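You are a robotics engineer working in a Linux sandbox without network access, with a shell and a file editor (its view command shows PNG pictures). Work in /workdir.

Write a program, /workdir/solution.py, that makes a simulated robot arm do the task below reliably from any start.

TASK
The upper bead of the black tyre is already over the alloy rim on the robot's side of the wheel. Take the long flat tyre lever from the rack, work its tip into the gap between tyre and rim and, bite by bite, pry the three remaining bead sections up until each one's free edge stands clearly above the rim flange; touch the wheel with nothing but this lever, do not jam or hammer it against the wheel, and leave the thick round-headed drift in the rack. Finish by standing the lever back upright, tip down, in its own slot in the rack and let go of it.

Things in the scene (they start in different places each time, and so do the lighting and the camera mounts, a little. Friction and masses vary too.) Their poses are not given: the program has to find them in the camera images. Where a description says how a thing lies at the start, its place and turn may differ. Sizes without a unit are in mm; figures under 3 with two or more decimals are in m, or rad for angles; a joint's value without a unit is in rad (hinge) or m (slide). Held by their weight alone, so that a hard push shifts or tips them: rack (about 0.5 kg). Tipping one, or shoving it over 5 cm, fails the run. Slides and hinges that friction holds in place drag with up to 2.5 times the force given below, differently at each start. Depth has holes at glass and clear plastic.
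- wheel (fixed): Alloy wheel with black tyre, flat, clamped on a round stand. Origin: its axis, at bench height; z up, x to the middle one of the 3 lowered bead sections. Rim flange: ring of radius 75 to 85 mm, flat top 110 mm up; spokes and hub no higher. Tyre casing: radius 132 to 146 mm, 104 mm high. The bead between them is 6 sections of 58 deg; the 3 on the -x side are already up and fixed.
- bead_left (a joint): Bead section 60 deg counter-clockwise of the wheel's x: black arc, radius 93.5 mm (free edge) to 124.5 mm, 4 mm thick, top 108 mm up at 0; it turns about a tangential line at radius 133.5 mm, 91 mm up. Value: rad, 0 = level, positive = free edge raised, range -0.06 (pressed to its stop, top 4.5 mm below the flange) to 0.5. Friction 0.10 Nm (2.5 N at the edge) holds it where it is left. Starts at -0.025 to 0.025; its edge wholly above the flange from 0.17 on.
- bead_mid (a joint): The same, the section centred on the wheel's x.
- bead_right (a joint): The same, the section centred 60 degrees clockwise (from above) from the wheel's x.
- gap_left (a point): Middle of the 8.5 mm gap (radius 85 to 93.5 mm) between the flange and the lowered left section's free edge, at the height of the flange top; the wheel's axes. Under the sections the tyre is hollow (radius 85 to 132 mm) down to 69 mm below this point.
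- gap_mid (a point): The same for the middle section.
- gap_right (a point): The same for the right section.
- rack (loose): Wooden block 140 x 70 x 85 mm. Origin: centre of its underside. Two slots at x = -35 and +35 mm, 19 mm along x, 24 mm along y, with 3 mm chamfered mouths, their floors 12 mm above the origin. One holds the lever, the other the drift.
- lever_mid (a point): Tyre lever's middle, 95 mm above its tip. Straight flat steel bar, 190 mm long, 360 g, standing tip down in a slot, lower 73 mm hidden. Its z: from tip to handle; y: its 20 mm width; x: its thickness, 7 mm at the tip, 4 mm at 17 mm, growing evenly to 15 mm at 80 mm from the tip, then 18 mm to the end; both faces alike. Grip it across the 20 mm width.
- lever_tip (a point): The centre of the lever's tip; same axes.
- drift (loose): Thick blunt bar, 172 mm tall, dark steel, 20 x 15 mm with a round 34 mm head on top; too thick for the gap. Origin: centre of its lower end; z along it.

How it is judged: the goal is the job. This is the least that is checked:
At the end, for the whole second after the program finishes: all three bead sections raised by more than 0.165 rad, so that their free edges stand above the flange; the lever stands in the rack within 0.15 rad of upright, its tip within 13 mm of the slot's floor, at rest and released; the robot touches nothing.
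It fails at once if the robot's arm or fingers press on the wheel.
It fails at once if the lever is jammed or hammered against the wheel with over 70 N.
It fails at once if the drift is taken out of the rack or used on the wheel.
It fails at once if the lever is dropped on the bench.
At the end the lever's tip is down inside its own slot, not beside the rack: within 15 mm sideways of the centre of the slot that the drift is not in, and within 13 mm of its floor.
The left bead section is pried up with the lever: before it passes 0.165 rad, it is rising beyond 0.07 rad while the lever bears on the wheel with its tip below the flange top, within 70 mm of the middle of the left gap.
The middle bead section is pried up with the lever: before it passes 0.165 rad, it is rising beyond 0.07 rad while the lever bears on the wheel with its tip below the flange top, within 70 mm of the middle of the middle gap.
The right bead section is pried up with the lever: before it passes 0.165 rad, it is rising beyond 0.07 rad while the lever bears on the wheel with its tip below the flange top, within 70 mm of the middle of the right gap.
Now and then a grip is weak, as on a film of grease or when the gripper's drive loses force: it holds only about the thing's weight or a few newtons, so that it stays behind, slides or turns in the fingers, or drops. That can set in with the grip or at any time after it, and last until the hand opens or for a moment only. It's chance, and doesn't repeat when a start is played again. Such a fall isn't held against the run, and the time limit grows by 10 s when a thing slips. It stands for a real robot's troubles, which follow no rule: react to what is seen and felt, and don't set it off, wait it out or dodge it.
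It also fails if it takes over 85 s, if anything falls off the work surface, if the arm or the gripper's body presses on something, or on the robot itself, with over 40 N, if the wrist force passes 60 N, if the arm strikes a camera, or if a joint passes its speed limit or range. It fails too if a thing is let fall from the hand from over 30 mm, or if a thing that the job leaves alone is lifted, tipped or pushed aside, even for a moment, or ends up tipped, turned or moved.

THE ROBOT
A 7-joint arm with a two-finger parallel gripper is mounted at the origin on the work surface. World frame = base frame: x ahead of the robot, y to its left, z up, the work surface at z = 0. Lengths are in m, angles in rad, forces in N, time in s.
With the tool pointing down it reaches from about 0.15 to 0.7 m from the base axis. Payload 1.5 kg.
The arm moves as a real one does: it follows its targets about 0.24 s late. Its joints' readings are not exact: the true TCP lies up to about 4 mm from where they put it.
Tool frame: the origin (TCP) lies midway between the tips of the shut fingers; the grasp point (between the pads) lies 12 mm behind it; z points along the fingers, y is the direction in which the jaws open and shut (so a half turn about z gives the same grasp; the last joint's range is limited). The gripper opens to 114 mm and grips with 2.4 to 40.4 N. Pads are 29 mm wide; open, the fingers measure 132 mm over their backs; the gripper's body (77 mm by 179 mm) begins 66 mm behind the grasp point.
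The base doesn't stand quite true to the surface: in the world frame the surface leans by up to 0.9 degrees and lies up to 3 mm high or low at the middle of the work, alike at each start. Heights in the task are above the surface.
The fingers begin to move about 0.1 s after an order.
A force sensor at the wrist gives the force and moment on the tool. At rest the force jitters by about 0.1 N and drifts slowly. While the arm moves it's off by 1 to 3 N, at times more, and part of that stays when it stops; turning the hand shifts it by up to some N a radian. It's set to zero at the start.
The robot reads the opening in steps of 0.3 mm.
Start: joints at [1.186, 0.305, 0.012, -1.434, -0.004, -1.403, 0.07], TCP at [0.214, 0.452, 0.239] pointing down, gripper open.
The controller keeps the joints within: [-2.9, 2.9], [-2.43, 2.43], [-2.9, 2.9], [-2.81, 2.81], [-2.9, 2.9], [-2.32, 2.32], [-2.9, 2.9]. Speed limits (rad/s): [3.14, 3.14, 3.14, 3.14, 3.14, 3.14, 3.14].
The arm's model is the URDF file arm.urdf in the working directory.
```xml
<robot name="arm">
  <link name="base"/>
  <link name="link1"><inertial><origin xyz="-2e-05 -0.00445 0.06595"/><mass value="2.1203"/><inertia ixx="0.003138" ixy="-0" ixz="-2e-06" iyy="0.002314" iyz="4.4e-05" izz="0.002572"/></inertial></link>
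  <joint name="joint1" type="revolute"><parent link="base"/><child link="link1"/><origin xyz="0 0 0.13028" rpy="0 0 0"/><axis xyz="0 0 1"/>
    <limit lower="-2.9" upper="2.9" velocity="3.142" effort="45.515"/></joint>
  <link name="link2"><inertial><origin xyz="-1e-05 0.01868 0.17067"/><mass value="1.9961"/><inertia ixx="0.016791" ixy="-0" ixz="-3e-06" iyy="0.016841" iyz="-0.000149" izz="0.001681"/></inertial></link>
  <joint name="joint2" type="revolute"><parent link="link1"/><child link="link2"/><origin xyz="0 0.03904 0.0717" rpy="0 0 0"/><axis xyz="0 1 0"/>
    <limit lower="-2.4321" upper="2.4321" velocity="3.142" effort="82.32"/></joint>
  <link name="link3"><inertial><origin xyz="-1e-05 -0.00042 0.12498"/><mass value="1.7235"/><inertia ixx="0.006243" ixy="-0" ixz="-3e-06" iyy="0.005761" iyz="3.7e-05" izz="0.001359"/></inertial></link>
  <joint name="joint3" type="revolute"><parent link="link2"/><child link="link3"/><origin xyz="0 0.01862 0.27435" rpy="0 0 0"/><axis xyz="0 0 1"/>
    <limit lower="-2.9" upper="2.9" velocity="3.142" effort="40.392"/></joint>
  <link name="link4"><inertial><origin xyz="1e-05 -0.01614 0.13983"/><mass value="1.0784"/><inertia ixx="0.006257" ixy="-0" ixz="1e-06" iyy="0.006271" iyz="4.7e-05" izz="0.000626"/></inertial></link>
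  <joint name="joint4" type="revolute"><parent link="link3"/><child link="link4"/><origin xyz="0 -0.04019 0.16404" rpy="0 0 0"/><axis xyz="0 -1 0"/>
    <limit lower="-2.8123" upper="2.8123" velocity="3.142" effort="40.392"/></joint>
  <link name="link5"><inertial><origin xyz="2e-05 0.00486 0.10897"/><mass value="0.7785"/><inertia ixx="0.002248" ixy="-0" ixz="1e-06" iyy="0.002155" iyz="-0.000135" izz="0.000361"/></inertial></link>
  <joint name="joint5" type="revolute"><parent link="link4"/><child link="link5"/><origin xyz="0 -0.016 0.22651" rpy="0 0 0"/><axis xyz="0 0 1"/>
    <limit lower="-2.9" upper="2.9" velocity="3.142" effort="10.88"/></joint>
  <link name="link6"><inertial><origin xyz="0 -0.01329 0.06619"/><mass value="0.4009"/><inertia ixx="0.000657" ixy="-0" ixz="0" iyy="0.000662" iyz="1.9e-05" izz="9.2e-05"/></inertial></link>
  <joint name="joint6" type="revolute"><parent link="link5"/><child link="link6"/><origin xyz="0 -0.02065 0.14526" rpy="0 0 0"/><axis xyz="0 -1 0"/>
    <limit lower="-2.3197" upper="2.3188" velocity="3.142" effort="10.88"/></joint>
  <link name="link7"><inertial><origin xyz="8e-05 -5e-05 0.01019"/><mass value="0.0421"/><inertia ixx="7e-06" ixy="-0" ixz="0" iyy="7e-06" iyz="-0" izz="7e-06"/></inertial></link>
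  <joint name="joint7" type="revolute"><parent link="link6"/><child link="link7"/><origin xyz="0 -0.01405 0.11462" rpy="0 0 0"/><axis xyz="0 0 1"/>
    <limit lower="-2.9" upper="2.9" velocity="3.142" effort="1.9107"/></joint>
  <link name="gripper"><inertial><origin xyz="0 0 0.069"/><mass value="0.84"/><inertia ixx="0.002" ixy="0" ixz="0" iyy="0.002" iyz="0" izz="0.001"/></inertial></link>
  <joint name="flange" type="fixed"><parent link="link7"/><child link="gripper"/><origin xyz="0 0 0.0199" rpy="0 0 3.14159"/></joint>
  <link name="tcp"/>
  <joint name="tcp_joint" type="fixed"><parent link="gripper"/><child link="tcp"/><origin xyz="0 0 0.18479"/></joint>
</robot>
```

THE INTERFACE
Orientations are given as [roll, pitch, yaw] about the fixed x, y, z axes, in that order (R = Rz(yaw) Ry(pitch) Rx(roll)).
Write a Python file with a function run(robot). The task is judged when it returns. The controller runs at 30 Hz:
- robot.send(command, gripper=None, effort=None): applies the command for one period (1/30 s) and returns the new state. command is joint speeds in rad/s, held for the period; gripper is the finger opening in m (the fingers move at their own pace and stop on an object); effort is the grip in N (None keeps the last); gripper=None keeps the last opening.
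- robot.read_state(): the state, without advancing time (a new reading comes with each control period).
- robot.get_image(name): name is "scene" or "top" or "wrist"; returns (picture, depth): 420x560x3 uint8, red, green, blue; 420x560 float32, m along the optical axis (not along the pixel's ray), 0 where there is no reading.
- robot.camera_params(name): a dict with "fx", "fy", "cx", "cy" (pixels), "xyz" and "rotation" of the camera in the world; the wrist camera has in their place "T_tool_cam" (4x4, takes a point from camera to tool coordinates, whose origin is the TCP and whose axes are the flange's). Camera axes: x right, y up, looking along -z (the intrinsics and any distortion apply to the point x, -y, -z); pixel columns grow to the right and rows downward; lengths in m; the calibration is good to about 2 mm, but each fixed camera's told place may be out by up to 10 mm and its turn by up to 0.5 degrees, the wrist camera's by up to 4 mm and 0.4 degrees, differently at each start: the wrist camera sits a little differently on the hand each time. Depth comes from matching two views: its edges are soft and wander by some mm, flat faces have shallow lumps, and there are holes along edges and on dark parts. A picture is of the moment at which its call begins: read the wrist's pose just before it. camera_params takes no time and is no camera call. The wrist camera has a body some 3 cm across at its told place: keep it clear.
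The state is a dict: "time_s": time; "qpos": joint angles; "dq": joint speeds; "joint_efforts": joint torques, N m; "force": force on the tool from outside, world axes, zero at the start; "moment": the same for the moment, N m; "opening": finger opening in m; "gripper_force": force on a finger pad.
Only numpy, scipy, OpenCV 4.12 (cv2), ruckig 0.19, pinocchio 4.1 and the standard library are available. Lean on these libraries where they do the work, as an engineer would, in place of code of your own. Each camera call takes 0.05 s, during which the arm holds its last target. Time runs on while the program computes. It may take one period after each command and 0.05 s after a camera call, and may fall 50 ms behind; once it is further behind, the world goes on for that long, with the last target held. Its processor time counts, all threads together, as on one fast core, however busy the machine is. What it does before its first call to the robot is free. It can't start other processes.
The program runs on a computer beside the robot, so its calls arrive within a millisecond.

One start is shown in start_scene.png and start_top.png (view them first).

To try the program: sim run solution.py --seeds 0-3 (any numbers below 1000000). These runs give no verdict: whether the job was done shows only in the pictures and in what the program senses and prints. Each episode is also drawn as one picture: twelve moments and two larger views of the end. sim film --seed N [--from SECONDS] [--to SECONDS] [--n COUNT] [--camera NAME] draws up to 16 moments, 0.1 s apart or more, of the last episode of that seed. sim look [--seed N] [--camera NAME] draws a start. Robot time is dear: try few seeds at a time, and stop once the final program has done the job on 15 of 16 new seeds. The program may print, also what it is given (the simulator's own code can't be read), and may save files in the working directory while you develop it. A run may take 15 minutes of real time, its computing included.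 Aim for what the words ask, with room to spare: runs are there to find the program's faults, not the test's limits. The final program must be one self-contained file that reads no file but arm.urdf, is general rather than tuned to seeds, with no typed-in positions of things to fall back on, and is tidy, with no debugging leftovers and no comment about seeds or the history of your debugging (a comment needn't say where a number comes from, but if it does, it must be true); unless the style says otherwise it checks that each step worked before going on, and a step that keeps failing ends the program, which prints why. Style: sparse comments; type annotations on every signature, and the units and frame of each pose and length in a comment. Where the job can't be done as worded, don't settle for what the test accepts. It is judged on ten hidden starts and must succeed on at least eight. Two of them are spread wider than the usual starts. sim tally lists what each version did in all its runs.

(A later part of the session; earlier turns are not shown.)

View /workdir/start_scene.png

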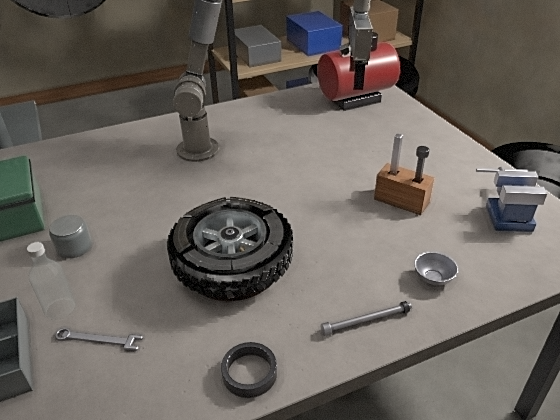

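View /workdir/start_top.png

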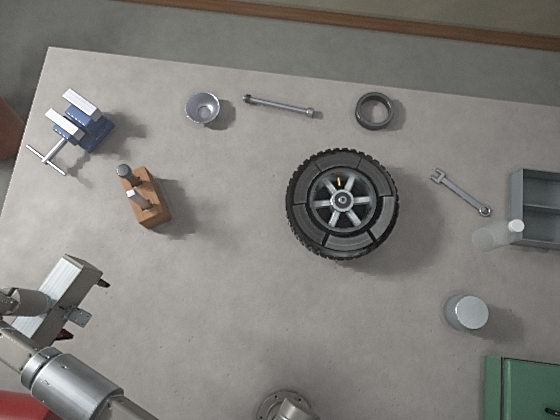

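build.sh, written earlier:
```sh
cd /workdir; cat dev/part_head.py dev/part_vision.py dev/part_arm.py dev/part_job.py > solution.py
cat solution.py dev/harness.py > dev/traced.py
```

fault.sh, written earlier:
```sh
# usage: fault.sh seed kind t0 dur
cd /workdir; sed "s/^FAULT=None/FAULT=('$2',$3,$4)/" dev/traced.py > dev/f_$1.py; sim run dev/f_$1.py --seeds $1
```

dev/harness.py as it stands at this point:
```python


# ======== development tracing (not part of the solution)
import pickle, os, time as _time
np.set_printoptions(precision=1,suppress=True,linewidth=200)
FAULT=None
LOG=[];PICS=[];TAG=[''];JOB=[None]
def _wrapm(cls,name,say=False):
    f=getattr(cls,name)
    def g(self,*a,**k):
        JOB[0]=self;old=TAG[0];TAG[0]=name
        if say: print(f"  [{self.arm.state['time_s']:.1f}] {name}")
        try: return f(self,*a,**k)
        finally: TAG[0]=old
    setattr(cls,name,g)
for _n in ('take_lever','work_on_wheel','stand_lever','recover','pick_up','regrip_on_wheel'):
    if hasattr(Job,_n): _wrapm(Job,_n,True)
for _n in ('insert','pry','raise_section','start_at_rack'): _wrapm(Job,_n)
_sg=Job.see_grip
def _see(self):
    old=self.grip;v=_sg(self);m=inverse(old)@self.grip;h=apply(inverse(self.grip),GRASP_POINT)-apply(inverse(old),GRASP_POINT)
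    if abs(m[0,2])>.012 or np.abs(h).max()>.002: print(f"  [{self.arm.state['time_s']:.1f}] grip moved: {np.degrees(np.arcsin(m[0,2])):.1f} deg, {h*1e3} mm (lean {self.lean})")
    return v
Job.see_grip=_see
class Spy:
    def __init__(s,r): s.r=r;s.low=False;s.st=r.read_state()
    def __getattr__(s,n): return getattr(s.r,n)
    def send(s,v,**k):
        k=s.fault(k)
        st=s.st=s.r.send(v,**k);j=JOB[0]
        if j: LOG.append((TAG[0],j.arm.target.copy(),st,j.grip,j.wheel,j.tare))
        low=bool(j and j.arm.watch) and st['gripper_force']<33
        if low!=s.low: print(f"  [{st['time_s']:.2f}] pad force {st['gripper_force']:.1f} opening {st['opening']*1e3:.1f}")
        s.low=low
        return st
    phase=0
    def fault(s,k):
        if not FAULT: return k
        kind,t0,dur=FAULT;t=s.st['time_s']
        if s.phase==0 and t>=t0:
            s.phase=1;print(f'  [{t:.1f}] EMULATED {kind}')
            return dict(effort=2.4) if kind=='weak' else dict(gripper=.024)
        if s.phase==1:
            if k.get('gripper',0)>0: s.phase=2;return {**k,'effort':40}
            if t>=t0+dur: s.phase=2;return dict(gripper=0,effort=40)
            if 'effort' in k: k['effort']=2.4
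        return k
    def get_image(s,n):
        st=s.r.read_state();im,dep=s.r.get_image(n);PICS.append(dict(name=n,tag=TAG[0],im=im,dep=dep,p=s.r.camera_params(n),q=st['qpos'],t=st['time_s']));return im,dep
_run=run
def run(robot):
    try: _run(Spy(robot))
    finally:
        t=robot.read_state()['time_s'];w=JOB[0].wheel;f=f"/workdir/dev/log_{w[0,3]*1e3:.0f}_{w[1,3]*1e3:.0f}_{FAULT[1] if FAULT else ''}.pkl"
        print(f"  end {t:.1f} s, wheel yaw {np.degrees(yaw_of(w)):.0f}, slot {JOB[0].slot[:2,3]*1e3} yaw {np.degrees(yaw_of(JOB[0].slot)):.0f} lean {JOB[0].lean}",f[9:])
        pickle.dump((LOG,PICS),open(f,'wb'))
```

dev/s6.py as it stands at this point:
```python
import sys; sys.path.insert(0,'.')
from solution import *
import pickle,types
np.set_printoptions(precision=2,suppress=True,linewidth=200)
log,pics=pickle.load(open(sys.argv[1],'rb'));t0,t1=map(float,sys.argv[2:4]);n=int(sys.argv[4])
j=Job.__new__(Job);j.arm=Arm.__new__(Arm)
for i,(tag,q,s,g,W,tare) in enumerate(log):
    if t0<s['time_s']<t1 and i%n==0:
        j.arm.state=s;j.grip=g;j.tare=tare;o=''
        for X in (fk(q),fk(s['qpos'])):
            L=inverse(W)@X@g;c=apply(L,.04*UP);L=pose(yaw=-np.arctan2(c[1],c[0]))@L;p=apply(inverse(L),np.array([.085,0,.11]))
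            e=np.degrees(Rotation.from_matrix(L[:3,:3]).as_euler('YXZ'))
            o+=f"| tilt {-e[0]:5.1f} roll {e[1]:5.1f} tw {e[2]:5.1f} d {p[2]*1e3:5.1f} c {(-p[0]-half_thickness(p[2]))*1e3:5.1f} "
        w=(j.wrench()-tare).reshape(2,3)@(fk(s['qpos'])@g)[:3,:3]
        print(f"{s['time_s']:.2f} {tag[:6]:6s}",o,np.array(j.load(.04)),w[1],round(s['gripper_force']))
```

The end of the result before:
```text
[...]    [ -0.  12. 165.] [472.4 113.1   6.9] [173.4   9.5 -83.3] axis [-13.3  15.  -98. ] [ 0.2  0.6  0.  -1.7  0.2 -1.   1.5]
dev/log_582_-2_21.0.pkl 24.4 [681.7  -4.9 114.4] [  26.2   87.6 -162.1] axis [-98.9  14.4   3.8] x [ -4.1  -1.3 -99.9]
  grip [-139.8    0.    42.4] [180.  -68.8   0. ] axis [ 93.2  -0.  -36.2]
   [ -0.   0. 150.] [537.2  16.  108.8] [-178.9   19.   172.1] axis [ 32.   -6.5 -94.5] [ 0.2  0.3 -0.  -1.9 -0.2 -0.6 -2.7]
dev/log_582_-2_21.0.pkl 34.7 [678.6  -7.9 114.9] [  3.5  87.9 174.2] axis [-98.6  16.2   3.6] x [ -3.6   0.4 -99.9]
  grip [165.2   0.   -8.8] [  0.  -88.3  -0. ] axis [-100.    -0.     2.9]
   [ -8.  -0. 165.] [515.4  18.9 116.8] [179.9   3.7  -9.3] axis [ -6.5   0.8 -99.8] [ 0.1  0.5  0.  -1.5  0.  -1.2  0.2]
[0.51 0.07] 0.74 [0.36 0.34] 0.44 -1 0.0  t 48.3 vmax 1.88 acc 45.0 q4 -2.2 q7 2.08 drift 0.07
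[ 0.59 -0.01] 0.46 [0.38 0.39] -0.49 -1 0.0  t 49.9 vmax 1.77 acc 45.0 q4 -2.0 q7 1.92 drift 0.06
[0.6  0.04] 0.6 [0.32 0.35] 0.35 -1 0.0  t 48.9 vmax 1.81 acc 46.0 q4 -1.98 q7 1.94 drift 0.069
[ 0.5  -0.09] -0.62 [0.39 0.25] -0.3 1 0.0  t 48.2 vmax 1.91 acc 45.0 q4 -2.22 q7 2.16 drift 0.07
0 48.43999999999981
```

```bash
cd /workdir; python3 - <<'E'
p='dev/harness.py';s=open(p).read()
s=s.replace('''            if t>=t0+dur:''','''            if kind=='slide':
                if t>=t0+dur: k['gripper']=0;k['effort']=2.4
                return k
            if t>=t0+dur:''')
open(p,'w').write(s)
E
sh dev/build.sh; (sh dev/fault.sh 11 drop 16.2 1.0 > dev/o1 & sh dev/fault.sh 3 drop 7.45 0.5 > dev/o2 & sh dev/fault.sh 13 slide 13.6 0.1 > dev/o3 & sh dev/fault.sh 14 slide 21.2 0.07 > dev/o4 ; wait); cat dev/o1 dev/o2 dev/o3 dev/o4 | grep -v '1 run'
```

```text
seed 11: ran (80.74 s, 0.21 s of it while the program computed)
  peaks (forces smoothed over 0.04 s; joint_speed as a share of its limit): {'wrist_N': 5.9, 'joint_speed': 0.44}
  printed:
      [2.1] take_lever
      [6.9] work_on_wheel
      [16.2] EMULATED drop
      [16.36] pad force 0.0 opening 21.2
    recovering: the lever is out of the fingers
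      [17.5] recover
      [17.49] pad force 0.0 opening 9.9
      [18.8] pick_up
      [29.05] pad force 14.0 opening 19.8
      [30.35] pad force 40.0 opening 19.8
      [30.6] grip moved: -63.0 deg, [ 3.5 -0.   1.7] mm (lean 0.0)
      [30.6] stand_lever
      [39.8] take_lever
      [44.6] work_on_wheel
    left section raised to 0.34 rad
    middle section raised to 0.26 rad
    right section raised to 0.27 rad
      [70.2] stand_lever
    done: three sections up and the lever back in its slot
      end 79.4 s, wheel yaw -39, slot [513.8 354.1] yaw -34 lean 0.0 dev/log_478_-166_16.2.pkl
seed 11 drawn, picture: /workdir/pics/film_27_11.png
seed 3: ran (79.59 s, 0.28 s of it while the program computed)
  peaks (forces smoothed over 0.04 s; joint_speed as a share of its limit): {'wrist_N': 10.16, 'joint_speed': 0.44}
  printed:
      [2.1] take_lever
      [6.9] work_on_wheel
      [7.5] EMULATED drop
      [7.60] pad force 0.0 opening 21.2
    recovering: the lever is out of the fingers
      [8.2] recover
      [8.23] pad force 0.0 opening 9.9
      [10.0] pick_up
      [18.03] pad force 13.7 opening 18.2
      [19.33] pad force 40.0 opening 17.7
      [19.6] grip moved: -0.0 deg, [-0.   4.   9.4] mm (lean 0.0)
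      [19.6] stand_lever
      [28.6] take_lever
      [33.4] work_on_wheel
    left section raised to 0.28 rad
    middle section raised to 0.28 rad
    right section raised to 0.29 rad
      [69.0] stand_lever
    done: three sections up and the lever back in its slot
      end 78.2 s, wheel yaw -16, slot [411.5 348. ] yaw -14 lean 0.0 dev/log_521_-106_7.45.pkl
seed 3 drawn, picture: /workdir/pics/film_29_3.png
seed 13: ran (63.25 s, 0.07 s of it while the program computed)
  peaks (forces smoothed over 0.04 s; joint_speed as a share of its limit): {'wrist_N': 6.59, 'joint_speed': 0.43}
  printed:
      [2.2] take_lever
      [7.0] work_on_wheel
      [13.6] EMULATED slide
      [13.73] pad force 0.0 opening 21.2
    the tip missed the left gap; trying again
      [14.9] grip moved: -1.0 deg, [ 4.  -0.  51.1] mm (lean 0.0)
    recovering: the fingers have lost their hold on the lever
      [14.9] recover
      [15.2] regrip_on_wheel
      [16.4] grip moved: 0.2 deg, [-0.   0.  -3.1] mm (lean 0.0)
      [16.52] pad force 39.9 opening 19.8
      [18.4] grip moved: 0.1 deg, [ 0.6 -0.   4.3] mm (lean 0.0)
      [19.9] work_on_wheel
      [29.4] grip moved: 3.2 deg, [ 0.6 -0.   1.1] mm (lean 0.0)
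    left section raised to 0.27 rad
      [40.5] grip moved: 1.9 deg, [ 0.6 -0.   0.7] mm (lean 0.0)
    middle section raised to 0.30 rad
      [51.5] grip moved: -0.8 deg, [ 0.4 -0.   0.3] mm (lean 0.0)
    right section raised to 0.27 rad
      [52.7] stand_lever
    done: three sections up and the lever back in its slot
      end 61.9 s, wheel yaw 13, slot [432.3 385.9] yaw -38 lean 0.0 dev/log_578_-22_13.6.pkl
seed 13 drawn, picture: /workdir/pics/film_26_13.png
seed 14: ran (59.08 s, 0.15 s of it while the program computed)
  peaks (forces smoothed over 0.04 s; joint_speed as a share of its limit): {'wrist_N': 6.55, 'joint_speed': 0.49}
  printed:
      [1.9] take_lever
      [6.6] work_on_wheel
      [18.7] grip moved: 1.6 deg, [ 1.6 -0.   1.1] mm (lean 0.0)
    left section raised to 0.29 rad
      [21.2] EMULATED slide
      [21.33] pad force 0.0 opening 21.2
      [21.6] grip moved: -4.7 deg, [13.7  0.  55.8] mm (lean 0.0)
    recovering: the fingers have lost their hold on the lever
      [21.6] recover
      [21.9] regrip_on_wheel
      [24.0] grip moved: -0.1 deg, [ -1.6   0.  -26.8] mm (lean 0.0)
      [24.05] pad force 40.0 opening 19.6
      [25.8] grip moved: 1.1 deg, [-1.2 -0.   1.8] mm (lean 0.0)
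      [27.2] work_on_wheel
    middle section raised to 0.29 rad
    right section raised to 0.29 rad
      [49.1] stand_lever
    done: three sections up and the lever back in its slot
      end 57.7 s, wheel yaw 26, slot [563.  287.6] yaw 10 lean 0.0 dev/log_513_-0_21.2.pkl
seed 14 drawn, picture: /workdir/pics/film_28_14.png
```

```bash
cd /workdir; sim film --seed 3 --from 12 --to 28 --n 12; python3 dev/s6.py dev/log_578_-22_13.6.pkl 24.4 29.5 5 | cut -c1-15,55-200;  python3 dev/s6.py dev/log_513_-0_21.2.pkl 13.8 18.8 5 | cut -c1-15,55-200
```

View /workdir/pics/part_4_3.png

```text
picture: /workdir/pics/part_4_3.png
Traceback (most recent call last):
  File "/workdir/dev/s6.py", line 12, in <module>
    e=np.degrees(Rotation.from_matrix(L[:3,:3]).as_euler('YXZ'))
                 ^^^^^^^^
NameError: name 'Rotation' is not defined
Traceback (most recent call last):
  File "/workdir/dev/s6.py", line 12, in <module>
    e=np.degrees(Rotation.from_matrix(L[:3,:3]).as_euler('YXZ'))
                 ^^^^^^^^
NameError: name 'Rotation' is not defined
```

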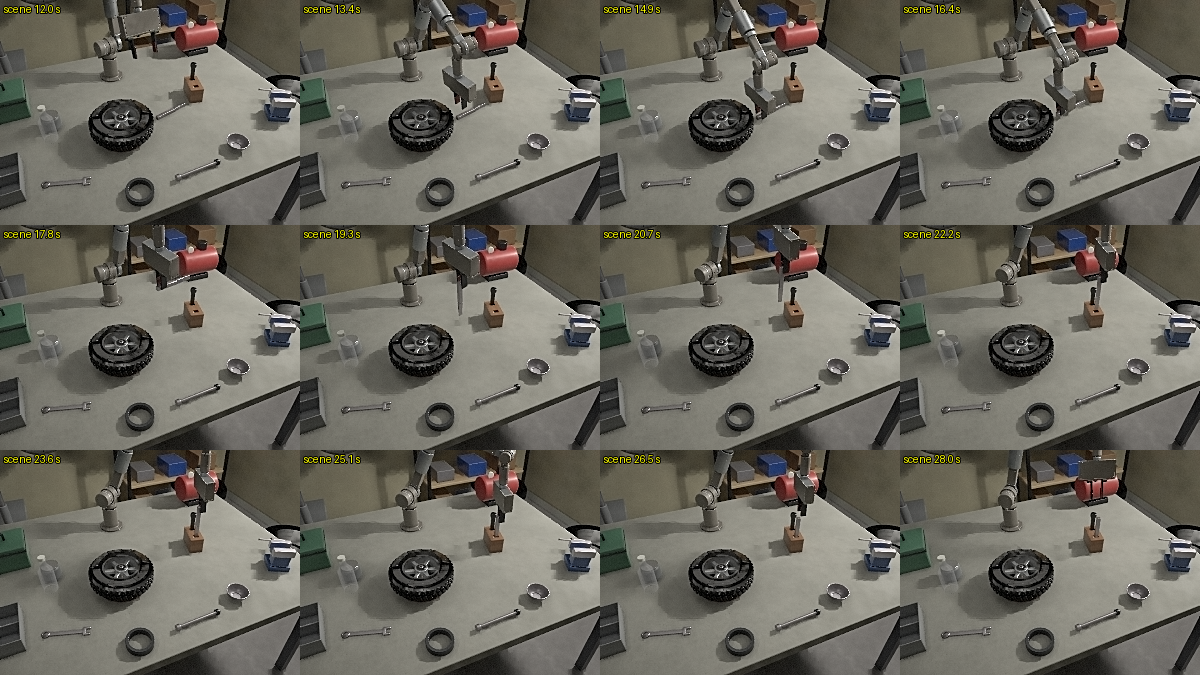

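```bash
cd /workdir; sed -i 's/^import pickle,types/import pickle,types\nfrom scipy.spatial.transform import Rotation/' dev/s6.py; python3 dev/s6.py dev/log_578_-22_13.6.pkl 24.4 29.5 5 ; echo; python3 dev/s6.py dev/log_513_-0_21.2.pkl 13.8 18.8 5
```

```text
24.47 insert | tilt   5.2 roll  -0.0 tw  -0.0 d  35.1 c  -1.2 | tilt   5.3 roll  -0.2 tw   0.7 d  22.5 c  -1.6  [0.28 0.28] [-0.03 -0.08  0.  ] 40
24.63 insert | tilt   5.2 roll  -0.0 tw  -0.0 d  37.0 c  -1.2 | tilt   5.2 roll  -0.1 tw   0.3 d  31.0 c  -1.6  [ 0.22 -0.44] [ 0.01 -0.06  0.  ] 40
24.80 pry    | tilt   5.6 roll  -0.0 tw   0.0 d  37.0 c  -1.3 | tilt   5.2 roll  -0.0 tw   0.2 d  35.4 c  -1.5  [ 0.06 -0.45] [ 0.01 -0.02  0.  ] 40
24.97 pry    | tilt   8.4 roll  -0.0 tw  -0.0 d  37.0 c  -1.5 | tilt   5.5 roll   0.0 tw  -0.1 d  37.6 c  -0.4  [-0.28  0.29] [-0.01  0.08 -0.01] 40
25.13 pry    | tilt  11.9 roll  -0.0 tw  -0.0 d  37.0 c  -1.8 | tilt   7.6 roll   0.2 tw  -0.8 d  41.2 c   1.2  [0.72 0.2 ] [ 0.06 -0.2  -0.01] 40
25.30 pry    | tilt  15.5 roll  -0.0 tw  -0.0 d  37.0 c  -1.9 | tilt  10.6 roll   0.2 tw  -0.3 d  40.0 c  -1.5  [0.81 0.3 ] [ 0.07 -0.22  0.02] 40
25.47 pry    | tilt  19.0 roll  -0.0 tw  -0.0 d  37.0 c  -2.0 | tilt  14.1 roll   0.1 tw  -0.3 d  39.7 c  -2.3  [0.99 0.35] [ 0.09 -0.27  0.01] 40
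25.63 pry    | tilt  22.6 roll  -0.0 tw  -0.0 d  37.0 c  -2.0 | tilt  17.6 roll   0.1 tw  -0.2 d  39.5 c  -2.5  [1.16 0.28] [ 0.11 -0.32  0.02] 40
25.80 pry    | tilt  26.1 roll  -0.0 tw  -0.0 d  37.2 c  -2.0 | tilt  21.0 roll   0.1 tw  -0.1 d  39.2 c  -3.2  [1.44 1.64] [ 0.13 -0.39  0.01] 40
25.97 pry    | tilt  29.7 roll  -0.0 tw  -0.0 d  38.4 c  -2.1 | tilt  24.3 roll   0.0 tw   0.1 d  38.8 c  -5.8  [1.25 1.62] [ 0.18 -0.34  0.01] 40
26.13 pry    | tilt  33.3 roll  -0.0 tw  -0.0 d  39.6 c  -2.1 | tilt  27.8 roll  -0.1 tw   0.2 d  38.4 c  -5.7  [ 0.9  -1.13] [ 0.11 -0.25  0.01] 40
26.30 pry    | tilt  36.8 roll  -0.0 tw  -0.0 d  40.8 c  -2.2 | tilt  31.2 roll  -0.2 tw   0.4 d  37.6 c  -5.3  [0.55 0.64] [ 0.14 -0.15  0.  ] 40
26.47 pry    | tilt  40.4 roll  -0.0 tw  -0.0 d  42.0 c  -2.3 | tilt  34.7 roll  -0.2 tw   0.5 d  37.6 c  -5.4  [1.07 2.96] [ 0.38 -0.29  0.  ] 40
26.63 pry    | tilt  43.9 roll  -0.0 tw  -4.6 d  43.2 c  -1.6 | tilt  38.3 roll  -0.2 tw   0.4 d  37.6 c  -6.0  [1.48 3.53] [ 0.48 -0.4   0.01] 40
26.80 pry    | tilt  47.5 roll  -0.0 tw -10.1 d  44.0 c  -0.7 | tilt  41.7 roll   0.0 tw  -2.3 d  37.8 c  -7.1  [1.26 3.64] [ 0.44 -0.34  0.07] 40
26.97 pry    | tilt  48.7 roll  -0.0 tw -15.7 d  44.0 c   0.0 | tilt  45.1 roll   0.3 tw  -6.8 d  38.2 c  -6.9  [1.55 3.28] [ 0.44 -0.42  0.09] 40
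27.13 pry    | tilt  48.7 roll  -0.0 tw -21.2 d  44.0 c   0.6 | tilt  47.0 roll   0.3 tw -12.4 d  38.1 c  -6.9  [1.25 4.23] [ 0.52 -0.34  0.12] 40
27.30 pry    | tilt  48.7 roll  -0.0 tw -24.0 d  44.0 c   0.8 | tilt  47.5 roll   0.5 tw -17.4 d  38.2 c  -5.9  [0.67 4.47] [ 0.57 -0.18  0.12] 40
27.47 pry    | tilt  48.7 roll  -0.0 tw -24.1 d  44.0 c   0.7 | tilt  47.7 roll   0.6 tw -20.9 d  38.3 c  -5.2  [0.39 5.32] [ 0.58 -0.1   0.11] 40
27.63 pry    | tilt  48.7 roll  -0.0 tw -24.1 d  44.0 c   0.7 | tilt  48.1 roll   1.1 tw -21.9 d  39.3 c  -3.6  [0.59 4.48] [ 0.2  -0.15  0.09] 40
27.80 pry    | tilt  48.7 roll   0.0 tw -23.0 d  44.0 c   0.7 | tilt  48.3 roll   1.3 tw -22.3 d  41.2 c  -2.9  [0.77 3.63] [-0.34 -0.21  0.09] 40
27.97 pry    | tilt  48.7 roll   0.0 tw -15.5 d  44.0 c   0.2 | tilt  48.4 roll   1.1 tw -21.6 d  42.3 c  -2.0  [0.46 2.11] [-0.67 -0.12  0.08] 40
28.13 pry    | tilt  44.8 roll  -0.0 tw  -5.9 d  43.5 c  -0.7 | tilt  48.6 roll   0.4 tw -17.2 d  44.0 c   0.0  [0.55 0.81] [-0.21 -0.15  0.04] 40
28.30 pry    | tilt  38.7 roll  -0.0 tw  -0.0 d  41.5 c  -1.3 | tilt  46.1 roll  -1.3 tw -11.9 d  48.9 c  -3.7  [1.07 1.14] [-0.01 -0.29  0.02] 40
28.47 pry    | tilt  32.6 roll  -0.0 tw  -0.0 d  39.4 c  -0.9 | tilt  40.9 roll  -1.7 tw  -6.8 d  50.2 c  -4.1  [0.27 0.01] [-0.04 -0.07  0.  ] 40
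28.63 pry    | tilt  26.5 roll  -0.0 tw  -0.0 d  37.3 c  -0.5 | tilt  35.1 roll  -1.6 tw  -5.7 d  49.8 c  -2.1  [0.13 0.31] [-0.02 -0.04  0.01] 40
28.80 pry    | tilt  20.4 roll  -0.0 tw  -0.0 d  37.0 c  -0.0 | tilt  29.1 roll  -1.3 tw  -5.7 d  49.9 c   1.7  [ 0.04 -0.57] [-0.01 -0.01  0.01] 40
28.97 pry    | tilt  14.3 roll  -0.0 tw  -0.0 d  37.0 c   0.4 | tilt  23.0 roll  -0.7 tw  -6.2 d  49.1 c   3.4  [-0.08 -0.88] [-0.01  0.02  0.02] 40
29.13 pry    | tilt   8.3 roll  -0.0 tw  -0.0 d  37.0 c   0.8 | tilt  16.9 roll  -0.4 tw  -7.4 d  44.5 c   4.5  [-0.18  0.4 ] [0.07 0.05 0.01] 40
29.30 pry    | tilt   5.2 roll  -0.0 tw   0.0 d  37.0 c   1.0 | tilt  11.2 roll   0.3 tw  -7.2 d  43.8 c   6.7  [ 0.01 -0.63] [-0.01 -0.    0.01] 40

13.83 insert | tilt   5.2 roll  -0.0 tw  -0.0 d  36.6 c  -1.2 | tilt   5.2 roll  -0.0 tw   0.2 d  28.0 c  -2.0  [ 0.52 -0.6 ] [ 0.   -0.14 -0.  ] 40
14.00 pry    | tilt   5.2 roll  -0.0 tw   0.0 d  37.0 c  -1.2 | tilt   5.1 roll   0.0 tw   0.1 d  34.1 c  -1.9  [ 0.37 -0.38] [ 0.   -0.1   0.01] 40
14.17 pry    | tilt   6.4 roll  -0.0 tw  -0.0 d  37.0 c  -1.4 | tilt   5.2 roll  -0.0 tw   0.1 d  36.2 c  -1.7  [-0.07 -0.29] [-0.    0.02  0.01] 40
14.33 pry    | tilt   9.8 roll  -0.0 tw  -0.0 d  37.0 c  -1.6 | tilt   6.1 roll   0.1 tw   0.2 d  37.6 c  -0.8  [-0.34  0.2 ] [-0.05  0.09  0.  ] 40
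14.50 pry    | tilt  13.3 roll  -0.0 tw  -0.0 d  37.0 c  -1.9 | tilt   8.8 roll   0.2 tw   0.2 d  39.2 c   0.1  [0.81 2.32] [ 0.01 -0.22  0.03] 40
14.67 pry    | tilt  16.9 roll  -0.0 tw  -0.0 d  37.0 c  -1.9 | tilt  12.2 roll   0.2 tw   0.2 d  39.6 c  -0.2  [1.46 2.24] [ 0.01 -0.39  0.03] 40
14.83 pry    | tilt  20.5 roll  -0.0 tw  -0.0 d  37.0 c  -1.9 | tilt  15.6 roll   0.2 tw   0.3 d  39.4 c  -1.1  [ 1.28 -0.67] [ 0.   -0.34  0.04] 40
15.00 pry    | tilt  24.0 roll  -0.0 tw  -0.0 d  37.0 c  -2.0 | tilt  19.1 roll   0.1 tw   0.4 d  38.0 c  -1.1  [ 1.15 -0.69] [ 0.03 -0.31  0.03] 40
15.17 pry    | tilt  27.6 roll  -0.0 tw  -0.0 d  37.7 c  -2.0 | tilt  22.3 roll   0.1 tw   0.6 d  37.5 c  -2.9  [ 1.57 -0.97] [ 0.03 -0.42  0.01] 40
15.33 pry    | tilt  31.1 roll  -0.0 tw  -0.0 d  38.9 c  -2.0 | tilt  25.7 roll   0.1 tw   0.7 d  37.4 c  -4.0  [ 1.52 -0.34] [ 0.11 -0.41  0.  ] 40
15.50 pry    | tilt  34.7 roll  -0.0 tw  -0.0 d  40.1 c  -2.0 | tilt  29.2 roll   0.2 tw   0.8 d  37.5 c  -4.8  [1.61 2.68] [ 0.16 -0.43  0.01] 40
15.67 pry    | tilt  38.2 roll  -0.0 tw  -0.0 d  41.3 c  -2.0 | tilt  32.6 roll   0.2 tw   0.8 d  37.7 c  -6.1  [1.66 2.87] [ 0.22 -0.44  0.02] 40
15.83 pry    | tilt  41.8 roll  -0.0 tw  -1.2 d  42.5 c  -1.7 | tilt  36.0 roll   0.3 tw   0.8 d  38.1 c  -8.4  [1.45 2.72] [ 0.33 -0.39  0.01] 40
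16.00 pry    | tilt  45.4 roll  -0.0 tw  -6.8 d  43.7 c  -0.8 | tilt  39.5 roll   0.3 tw  -0.4 d  38.5 c  -9.2  [1.59 2.74] [ 0.38 -0.42  0.07] 40
16.17 pry    | tilt  48.7 roll  -0.0 tw -12.4 d  44.0 c   0.0 | tilt  43.0 roll   0.3 tw  -4.5 d  39.2 c  -9.0  [0.66 3.31] [ 0.28 -0.18  0.11] 40
16.33 pry    | tilt  48.7 roll  -0.0 tw -17.9 d  44.0 c   0.6 | tilt  46.4 roll   0.4 tw  -9.8 d  40.2 c  -6.5  [0.71 5.8 ] [ 0.2  -0.19  0.12] 40
16.50 pry    | tilt  48.7 roll  -0.0 tw -22.9 d  44.0 c   0.9 | tilt  47.7 roll   0.3 tw -15.3 d  40.5 c  -5.2  [0.68 6.46] [ 0.23 -0.18  0.12] 40
16.67 pry    | tilt  48.7 roll  -0.0 tw -24.1 d  44.0 c   0.9 | tilt  48.1 roll   0.7 tw -19.8 d  42.0 c  -3.3  [1.06 1.71] [-0.02 -0.28  0.12] 40
16.83 pry    | tilt  48.7 roll  -0.0 tw -24.1 d  44.0 c   0.9 | tilt  48.3 roll   0.6 tw -22.3 d  42.2 c  -2.6  [0.62 2.59] [-0.22 -0.16  0.11] 40
17.00 pry    | tilt  48.7 roll   0.0 tw -24.0 d  44.0 c   0.9 | tilt  48.4 roll   0.6 tw -23.1 d  42.5 c  -1.6  [0.61 2.6 ] [-0.51 -0.16  0.08] 40
17.17 pry    | tilt  48.7 roll   0.0 tw -20.7 d  44.0 c   0.8 | tilt  48.5 roll   0.5 tw -23.3 d  43.0 c  -0.7  [0.66 1.87] [-0.73 -0.18  0.06] 40
17.33 pry    | tilt  48.5 roll  -0.0 tw -11.7 d  44.0 c   0.1 | tilt  48.7 roll   0.1 tw -21.2 d  43.7 c   0.3  [ 0.59 -0.09] [-0.52 -0.16  0.05] 40
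17.50 pry    | tilt  42.4 roll  -0.0 tw  -2.1 d  42.7 c  -1.0 | tilt  48.3 roll  -0.6 tw -15.7 d  45.9 c   0.5  [ 1.44 -0.4 ] [ 0.06 -0.39  0.01] 40
17.67 pry    | tilt  36.3 roll  -0.0 tw  -0.0 d  40.6 c  -1.0 | tilt  44.4 roll  -0.8 tw  -8.1 d  47.6 c  -1.1  [ 0.88 -0.05] [-0.06 -0.24  0.02] 40
17.83 pry    | tilt  30.2 roll  -0.0 tw  -0.0 d  38.5 c  -0.6 | tilt  38.8 roll  -1.4 tw  -5.4 d  48.2 c  -1.2  [ 0.18 -0.15] [-0.02 -0.05 -0.  ] 40
18.00 pry    | tilt  24.1 roll  -0.0 tw  -0.0 d  37.0 c  -0.2 | tilt  32.9 roll  -1.3 tw  -5.3 d  48.1 c   0.9  [0.06 0.05] [-0.02 -0.02  0.  ] 40
18.17 pry    | tilt  18.0 roll  -0.0 tw  -0.0 d  37.0 c   0.2 | tilt  26.9 roll  -0.9 tw  -5.7 d  47.4 c   3.3  [ 0.16 -0.9 ] [ 0.   -0.04 -0.  ] 40
18.33 pry    | tilt  11.9 roll  -0.0 tw  -0.0 d  37.0 c   0.6 | tilt  20.7 roll  -0.3 tw  -6.3 d  46.7 c   4.0  [ 0.09 -0.57] [-0.01 -0.02 -0.  ] 40
18.50 pry    | tilt   6.5 roll  -0.0 tw  -0.0 d  37.0 c   0.9 | tilt  14.6 roll   0.3 tw  -6.8 d  46.6 c   5.1  [0.03 0.09] [ 0.   -0.01 -0.01] 40
18.67 pry    | tilt   5.2 roll  -0.0 tw   0.0 d  37.0 c   1.0 | tilt   9.2 roll   0.8 tw  -6.1 d  45.1 c   7.5  [-0.38 -0.01] [-0.02  0.1   0.  ] 40
```

```bash
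cd /workdir; sed -i 's/held, 2.4,/held, 2.8,/; s/held, 1.4,/held, 1.5,/' dev/part_job.py; sh dev/build.sh; sed -n 1,400p solution.py
```

```text
"""Pry three tyre bead sections over the rim with the lever, then put the lever back.

Lengths are in m, angles in rad, forces in N. A pose is a 4x4 matrix, in the world frame
unless its comment names another.
Lever frame: origin at the tip, z to the handle, y along the width, x to the wrist camera's side.
"""
from collections.abc import Callable, Iterator, Sequence
from dataclasses import dataclass
from itertools import product
from typing import Any

import cv2
import numpy as np
import pinocchio as pin
import ruckig
from scipy import ndimage
from scipy.interpolate import BPoly
from scipy.optimize import least_squares
from scipy.spatial import KDTree

Array = np.ndarray
Stage = Callable[[], Any]
cv2.setNumThreads(1)

DT = 1 / 30
START_JOINTS = np.array([1.186, 0.305, 0.012, -1.434, -0.004, -1.403, 0.07])
JOINT_LIMITS = np.array([2.9, 2.43, 2.9, 2.81, 2.9, 2.32, 2.9]) - 0.08
GRASP_POINT = np.array([0.0, 0.0, -0.012])  # m, tool frame
SENSOR_POINT = np.array([0.0, 0.0, -0.185])  # m, tool frame
UP = np.array([0.0, 0.0, 1.0])
TOOL = np.eye(4)  # the TCP, as a frame held by the tool
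GRIP_FORCE = 40.0  # N
SWING_FORCE = 5.0  # N: holds the lever's weight but lets it turn
HALF_OPEN, WIDE_OPEN = 0.04, 0.11  # m between the pads
HAND_MOMENT = 0.79  # N m at the sensor from the hand's own weight, with the hand level
# m, tool frame, y >= 0, with margins: corners of a finger's sweep, the body, the camera and the wrist
HAND_BOXES = np.array([[(-0.0165, 0.006, -0.080), (0.0165, 0.033, 0.002)],
                       [(-0.043, -1.0, -0.210), (0.043, 0.095, -0.074)],
                       [(0.040, -1.0, -0.195), (0.112, 0.035, -0.138)],
                       [(-0.060, -1.0, -0.380), (0.060, 0.070, -0.210)]])

# m, lever frame: the half thickness along z, and other places on the lever
PROFILE_Z = np.array([0.0, 0.017, 0.080, 0.083, 0.190])
PROFILE_X = np.array([0.0035, 0.002, 0.0075, 0.009, 0.009])
LEVER_LENGTH, LEVER_WIDTH, LEVER_BALANCE, LEVER_GRASP = 0.190, 0.020, 0.112, 0.137
LEVER_WEIGHT = np.array([0.0, 0.0, -3.53])  # N, world axes

# m: radii from the wheel's axis, heights above the bench
FLANGE_RADIUS, FLANGE_HEIGHT = 0.085, 0.110
HINGE_RADIUS, HINGE_HEIGHT, BEAD_HEIGHT = 0.1335, 0.091, 0.108
RACK_HEIGHT, SLOT_FLOOR, SLOT_OFFSET = 0.085, 0.012, 0.035
HOLLOW_DEPTH = 0.069  # m below the flange's top
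SECTIONS = {"left": np.pi / 3, "middle": 0.0, "right": -np.pi / 3}  # rad from the wheel's x

ENTRY_TILT, PRY_TILT, PRY_TWIST = 0.09, 0.85, 0.42  # rad: tilts to the hub, twist about the lever's z
ENTRY_DEPTH, PRY_DEPTH = 0.037, 0.044  # m of lever past the flange's edge
SAFE_HEIGHT = 0.32  # m, of the TCP: a hanging lever clears the wheel
HOVER = 0.008  # m of tip above the flange
PRESS = 0.0012  # m that the lever is aimed into the flange's side, to keep it in touch
FULCRUM_FORCE = 1.5  # N, net, on the flange while prying
# m below the flange's top and outside its edge at which the tip starts, try by try
ENTRIES = ((0.0013, 0.0012), (0.0025, 0.0020), (0.0015, 0.0002), (0.0035, 0.0030))
RAISED = 0.22  # rad, with a margin over the 0.17 at which the edge clears the flange

MODEL = pin.buildModelFromUrdf("arm.urdf")
DATA = MODEL.createData()
TCP = MODEL.getFrameId("tcp")


class Failure(Exception):
    """A step that cannot be done."""


class Slip(Exception):
    """The lever is not held, or not standing, as it should be."""


# ---------------------------------------------------------------- geometry

def pose(xyz: Sequence[float] | Array = (0, 0, 0), roll: float = 0.0, pitch: float = 0.0,
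         yaw: float = 0.0) -> Array:
    out = np.eye(4)
    out[:3, :3] = pin.rpy.rpyToMatrix(roll, pitch, yaw)
    out[:3, 3] = xyz
    return out


def apply(frame: Array, points: Array) -> Array:
    return points @ frame[:3, :3].T + frame[:3, 3]


def inverse(frame: Array) -> Array:
    return np.linalg.inv(frame)


def wrap(angle: Any) -> Any:
    return (angle + np.pi) % (2 * np.pi) - np.pi


def yaw_of(frame: Array) -> float:
    return float(np.arctan2(-frame[0, 1], frame[1, 1]))


def bearing(frame: Array) -> float:
    """The direction (rad) of a frame's origin from the robot's base."""
    return float(np.arctan2(frame[1, 3], frame[0, 3]))


def half_thickness(z: Any) -> Any:
    return np.interp(z, PROFILE_Z, PROFILE_X)


def grip_pose(lean: float, at: float = LEVER_GRASP) -> Array:
    """The lever's pose in the tool frame, held `at` m from its tip with the hand leaning to its -x."""
    return pose(GRASP_POINT, roll=np.pi, pitch=-lean) @ pose((0, 0, -at))


def fk(q: Array) -> Array:
    pin.framesForwardKinematics(MODEL, DATA, q)
    return DATA.oMf[TCP].homogeneous


# ---------------------------------------------------------------- vision

@dataclass
class View:
    points: Array  # m, world frame, one per pixel, NaN where there is no reading
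    tool: Array  # pose of the tool at the moment of the picture

    def cloud(self, step: int = 1) -> Array:
        points = self.points[::step, ::step].reshape(-1, 3)
        return points[np.isfinite(points[:, 0])]


def back_project(depth: Array, params: dict[str, Any], camera: Array) -> Array:
    rows, cols = np.indices(depth.shape, dtype=np.float32)
    z = np.where(depth > 0, depth, np.nan)
    local = np.dstack([(cols - params["cx"]) / params["fx"] * z,
                       (params["cy"] - rows) / params["fy"] * z, -z])
    return cv2.transform(local.astype(np.float32), camera[:3])


def find_bench(view: View) -> Array:
    """A frame on the bench surface, below the world's origin, z along the surface's normal."""
    points = view.cloud(4)
    points = points[(np.abs(points[:, 2]) < 0.04) & (np.hypot(points[:, 0], points[:, 1]) < 0.9)]
    if len(points) < 300:
        raise Failure("the bench is not in view")
    design = np.c_[points[:, :2], np.ones(len(points))]
    plane = np.array([0, 0, np.median(points[:, 2])])
    for tolerance in (0.015, 0.008, 0.004):
        near = np.abs(points[:, 2] - design @ plane) < tolerance
        plane = np.linalg.lstsq(design[near], points[near, 2], rcond=None)[0]
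    return pose((0, 0, plane[2]), roll=plane[1], pitch=-plane[0])


@dataclass
class Grid:
    """A square raster over a frame's x (rows) and y (columns)."""
    centre: Array  # m
    half: float  # m
    cell: float  # m

    def mark(self, points: Array) -> Array:
        size = 2 * round(self.half / self.cell) + 1
        index = np.rint((points[:, :2] - self.centre) / self.cell).astype(int) + size // 2
        index = index[((index >= 0) & (index < size)).all(axis=1)]
        image = np.zeros((size, size), np.float32)
        image[index[:, 0], index[:, 1]] = 1
        return image

    def place(self, index: Any) -> Array:
        return self.centre + (np.asarray(index) - round(self.half / self.cell)) * self.cell

    def best_ring(self, points: Array, bands: Sequence[tuple[float, float, float]]) -> Array:
        """The centre at which points best fit (inner radius, outer radius, weight) bands."""
        reach = round(max(band[1] for band in bands) / self.cell)
        radius = np.hypot(*np.mgrid[-reach:reach + 1, -reach:reach + 1]) * self.cell
        kernel = sum(weight * ((radius > low) & (radius < high)) for low, high, weight in bands)
        score = cv2.matchTemplate(self.mark(points), kernel.astype(np.float32), cv2.TM_CCORR)
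        return self.place(np.add(np.unravel_index(score.argmax(), score.shape), reach))


def at_height(points: Array, low: float, high: float) -> Array:
    return points[(points[:, 2] > low) & (points[:, 2] < high)]


def within(points: Array, centre: Array, radius: float) -> Array:
    return points[np.linalg.norm(points[:, :2] - centre[:2], axis=1) < radius]


def find_rack_top(points: Array, grid: Grid, tolerance: float) -> tuple[Array, float]:
    """Centre (m) and yaw of the rack among bench-frame points: a 140 x 70 mm top with a post on it."""
    top = grid.mark(at_height(points, RACK_HEIGHT - tolerance, RACK_HEIGHT + tolerance))
    posts = grid.mark(at_height(points, 0.165, 0.215))
    solid = cv2.morphologyEx(top, cv2.MORPH_CLOSE, np.ones((3, 3), np.uint8))
    labels, _ = ndimage.label(cv2.morphologyEx(np.maximum(solid, posts), cv2.MORPH_OPEN,
                                               np.ones((3, 3), np.uint8)))
    found = []
    for label in np.unique(labels[(posts > 0) & (labels > 0)]):
        cells = np.argwhere((labels == label) & (solid > 0)).astype(np.float32)
        if len(cells) < 50:
            continue
        centre, size, angle = cv2.minAreaRect(cells)
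        yaw = np.radians(angle) + (np.pi / 2 if size[0] < size[1] else 0)
        misfit = abs(max(size) * grid.cell - 0.140) + abs(min(size) * grid.cell - 0.070)
        found.append((misfit, grid.place(centre), wrap(2 * yaw) / 2))
    if not found or min(item[0] for item in found) > 0.05:
        raise Failure("the rack is not in view")
    return min(found, key=lambda item: item[0])[1:]


def survey(view: View) -> tuple[Array, Array, Array]:
    """Rough poses of the wheel (without its turn) and the rack, and the xy (m) of other things."""
    bench = find_bench(view)
    points = apply(inverse(bench), view.cloud())
    grid = Grid(np.zeros(2), 1.0, 0.004)
    wheel = grid.best_ring(at_height(points, 0.085, 0.135), [(0.07, 0.14, 1), (0.155, 0.18, -2)])
    centre, yaw = find_rack_top(points, grid, 0.014)
    things = cv2.morphologyEx(grid.mark(at_height(points, 0.008, 0.22)), cv2.MORPH_OPEN, np.ones((2, 2)))
    things = grid.place(np.argwhere(things))
    others = (np.linalg.norm(things - wheel, axis=1) > 0.18) & (np.linalg.norm(things - centre, axis=1) > 0.11)
    return pose((*wheel, 0)), pose((*centre, 0), yaw=yaw), things[others]


def find_rack(view: View, rough: Array) -> tuple[Array, Array | None]:
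    """Poses of the rack and of the lever, if that stands in it, from the wrist camera."""
    bench = find_bench(view)
    points = within(apply(inverse(bench), view.cloud()), rough[:3, 3], 0.14)
    centre, yaw = find_rack_top(points, Grid(rough[:2, 3], 0.14, 0.0015), 0.004)
    yaw = yaw_of(rough) + wrap(2 * (yaw - yaw_of(rough))) / 2
    rack = bench @ pose((*centre, 0), yaw=yaw)
    points = apply(inverse(rack) @ bench, points)
    for slot in (-SLOT_OFFSET, SLOT_OFFSET):
        top = at_height(within(points, np.array([slot, 0]), 0.04), 0.193, 0.215)
        if len(top) < 100:
            continue
        top = top[top[:, 2] > np.median(top[:, 2]) - 0.003]
        middle = np.percentile(top, [5, 95], axis=0).mean(axis=0)
        if np.ptp(np.percentile(top[:, 1], [2, 98])) < 0.026:
            lean = (middle[0] - slot) / 0.15
            return rack, rack @ pose(middle, pitch=lean) @ pose(-LEVER_LENGTH * UP)
    return rack, None


def finger_offset(view: View, opening: float) -> float:
    """How far (m, along the tool's y) the wrist camera sees the open jaws' middle from the TCP."""
    points = at_height(apply(inverse(view.tool), view.cloud()), -0.03, -0.008)
    points = points[(np.abs(points[:, 0]) < 0.009)
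                    & (np.abs(np.abs(points[:, 1]) - opening / 2) < 0.009)]
    pads = [points[side * points[:, 1] > 0, 1] for side in (-1, 1)]
    if min(len(pad) for pad in pads) < 30:
        return 0.0
    return float(np.median(pads[0]) + np.median(pads[1])) / 2


def lever_distance(points: Array, lever: Array) -> Array:
    """Signed distances (m) of points from the lever's surface, pose and points in one frame."""
    x, y, z = ((points - lever[:3, 3]) @ lever[:3, :3]).T
    return np.max([np.abs(x) - half_thickness(z), np.abs(y) - LEVER_WIDTH / 2, z - LEVER_LENGTH, -z], axis=0)


def misfit(points: Array, lever: Array) -> float:
    return float(np.minimum(np.abs(lever_distance(points, lever)), 0.003).mean())


def thin(points: Array, count: int) -> Array:
    return points[::len(points) // count + 1]


def find_grip(view: View, guess: Array) -> Array | None:
    """The pose of the lever between the fingers, in the tool frame; None if it is not there."""
    points = apply(inverse(view.tool), view.cloud())
    points = points[(np.abs(points[:, 1]) < 0.005) & (points[:, 2] > -0.074)]
    reach = np.linalg.norm(points - GRASP_POINT, axis=1)
    points, near = points[reach < 0.19], thin(points[reach < 0.06], 400)
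    if len(near) < 150:
        return None
    edge_on = pose(yaw=np.pi / 2 * (abs(guess[1, 0]) > 0.7))

    def seated(lean: float) -> Array:
        frame = grip_pose(lean)
        local = apply(inverse(frame), near)
        top = np.percentile(local[:, 2], 90)
        near_edge = np.percentile(local[local[:, 2] > top - 0.005, 0], 95)
        return frame @ pose((near_edge - PROFILE_X[-1], 0, top - LEVER_LENGTH)) @ edge_on

    def moved(start: Array, x: Array) -> Array:
        return pose((x[0], 0, x[1]), pitch=10 * x[2]) @ start

    grip = min([guess, *map(seated, np.arange(-1.6, 1.6, 0.05))], key=lambda item: misfit(near, item))
    for band, scale in ((0.008, 0.001), (0.003, 0.0004)):
        z = apply(inverse(grip), points)[:, 2]
        keep = (np.abs(lever_distance(points, grip)) < band) & (z > 0.010)
        # The handle fills most of the picture; thin it out so that the blade counts too.
        bins = (z[keep] / 0.01).astype(int)
        used = points[keep][np.random.default_rng(0).random(len(bins)) < 8 / np.sqrt(np.bincount(bins)[bins])]
        if len(used) < 50:
            return None
        fit = least_squares(lambda x: lever_distance(used, moved(grip, x)), np.zeros(3),
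                            loss="cauchy", f_scale=scale, x_scale=0.001, max_nfev=12)
        grip = moved(grip, fit.x)
    return grip if misfit(near, grip) < 0.0015 else None


def scene_points(view: View) -> Array:
    """The view's points, with NaN on the hand and at depth edges."""
    ahead = cv2.transform(view.points, inverse(view.tool)[:3])[..., 2]
    hand = cv2.dilate((ahead < 0.01).astype(np.uint8), np.ones((11, 11), np.uint8)) > 0
    known = np.isfinite(ahead)
    jump = (cv2.dilate(np.where(known, ahead, -9), np.ones((3, 3), np.uint8))
            - cv2.erode(np.where(known, ahead, 9), np.ones((3, 3), np.uint8)))
    return np.where((hand | (jump > 0.012))[..., None], np.nan, view.points)


def fit_loose_lever(points: Array, start: Array) -> Array:
    """The lever's pose fitted to points on it, which reach to its upper end if not to its lower."""
    def slid(lever: Array, seen: Array) -> Array:
        low, high = np.percentile(apply(inverse(lever), seen)[:, 2], [1, 99])
        return lever @ pose((low - 0.002 if lever[2, 2] < -0.08 else high + 0.002 - LEVER_LENGTH) * UP)

    def moved(x: Array) -> Array:
        return start @ pose(x[:3] + LEVER_BALANCE * UP, *(10 * x[3:5]), 80 * x[5]) @ pose(-LEVER_BALANCE * UP)

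    start = slid(start, points)
    fit = least_squares(lambda x: lever_distance(points, moved(x)), np.zeros(6), loss="cauchy",
                        f_scale=0.0015, x_scale=0.001, max_nfev=15)
    return slid(moved(fit.x), points)


def find_loose_lever(view: View, wheel: Array, rack: Array, others: Array) -> Array | None:
    """The lever's pose wherever it has fallen: the best fit to anything new in the scene."""
    points = scene_points(view)
    height = cv2.transform(points, inverse(find_bench(view))[:3])[..., 2]
    radius = np.linalg.norm(points[..., :2] - wheel[:2, 3], axis=2)
    floor = np.select([radius < edge for edge in (0.035, 0.067, 0.094, 0.16)], [0.114, 0.1, 0.114, 0.129], 0.007)
    x, y, _ = cv2.split(cv2.transform(points, inverse(rack)[:3]))
    floor[(np.abs(x) < 0.078) & (np.abs(y) < 0.043)] = 0.19
    new = (height > floor) & (height < 0.31)
    new[new] = np.isinf(KDTree(others).query(points[new][:, :2], distance_upper_bound=0.018)[0])
    labels, count = ndimage.label(ndimage.binary_dilation(new, iterations=3))
    found = []
    for label in 1 + np.flatnonzero(np.bincount(labels[new], minlength=count + 1)[1:] > 150):
        pixels = new & (labels == label)
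        if np.percentile(height[pixels], 75) < 0.014:
            continue
        blob = thin(points[pixels].astype(float), 300)
        middle = blob.mean(axis=0)
        along = np.linalg.svd(blob - middle, full_matrices=False)[2][0]
        if np.ptp(blob @ along) < 0.07 and np.median(height[pixels]) < 0.15:
            continue
        for axis, turn in product((along, -along, UP), (0, np.pi / 2)):
            start = pose(middle - 0.006 * (UP - axis[2] * axis), 0, np.arccos(axis[2]), np.arctan2(axis[1], axis[0]))
            lever = fit_loose_lever(blob, start @ pose(yaw=turn))
            found.append((misfit(blob, lever), lever))
    best = min(found, key=lambda item: item[0], default=(np.inf, None))
    return best[1] if best[0] < 0.0012 else None


def wheel_points(view: View, wheel: Array) -> Array:
    """Wheel-frame points on the wheel, less those at the blurred outline of anything above it."""
    points = cv2.transform(view.points, inverse(wheel)[:3])
    above = cv2.dilate((points[..., 2] > 0.145).astype(np.uint8), np.ones((11, 11), np.uint8))
    return within(points[(above == 0) & (points[..., 2] > 0.09)], np.zeros(2), 0.19)


def fit_flange(view: View, wheel: Array) -> Array:
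    """The wheel's pose with its place and lean fitted to the flange's top."""
    points = wheel_points(view, wheel)
    centre = Grid(np.zeros(2), 0.135, 0.0015).best_ring(
        at_height(points, FLANGE_HEIGHT - 0.006, FLANGE_HEIGHT + 0.006),
        [(0.066, 0.073, -1), (0.075, 0.084, 1), (0.086, 0.092, -1)])
    points = within(points, centre, 0.096)
    plane = np.array([0, 0, FLANGE_HEIGHT])
    ring = 0.0795
    for tolerance in (0.007, 0.004, 0.003, 0.002, 0.002, 0.002, 0.002):
        offset = points[:, :2] - centre
        radius = np.linalg.norm(offset, axis=1)
        design = np.c_[offset, np.ones(len(offset))]
        top = (np.abs(radius - ring) < 0.009) & (np.abs(points[:, 2] - design @ plane) < tolerance)
        crest = top & (np.abs(radius - ring) < 0.0025)
        if crest.sum() < 200:
            raise Failure("the rim flange is not in view")
        step = np.linalg.lstsq(np.c_[offset[top] / radius[top, None], np.ones(top.sum())],
                               radius[top] - ring, rcond=None)[0]
        centre, ring = centre + step[:2], ring + step[2]
        plane = np.linalg.lstsq(design[crest], points[crest, 2], rcond=None)[0]
    if abs(ring - 0.080) > 0.003:
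        raise Failure("what is in view is not the rim flange")
    return (wheel @ pose((*centre, plane[2]), roll=plane[1], pitch=-plane[0])
            @ pose((0, 0, -FLANGE_HEIGHT)))


def find_wheel_turn(view: View, wheel: Array) -> Array:
    """The wheel's pose turned so that its x points to the middle of the three lowered sections."""
    points = wheel_points(view, wheel)
    radius = np.hypot(points[:, 0], points[:, 1])
    points = points[(radius > 0.103) & (radius < 0.113) & (points[:, 2] > BEAD_HEIGHT - 0.004)]
    degree = np.degrees(np.arctan2(points[:, 1], points[:, 0])).astype(int) % 360
    lowered = np.where(points[:, 2] < BEAD_HEIGHT + 0.004, 1.0, -1.0)
```

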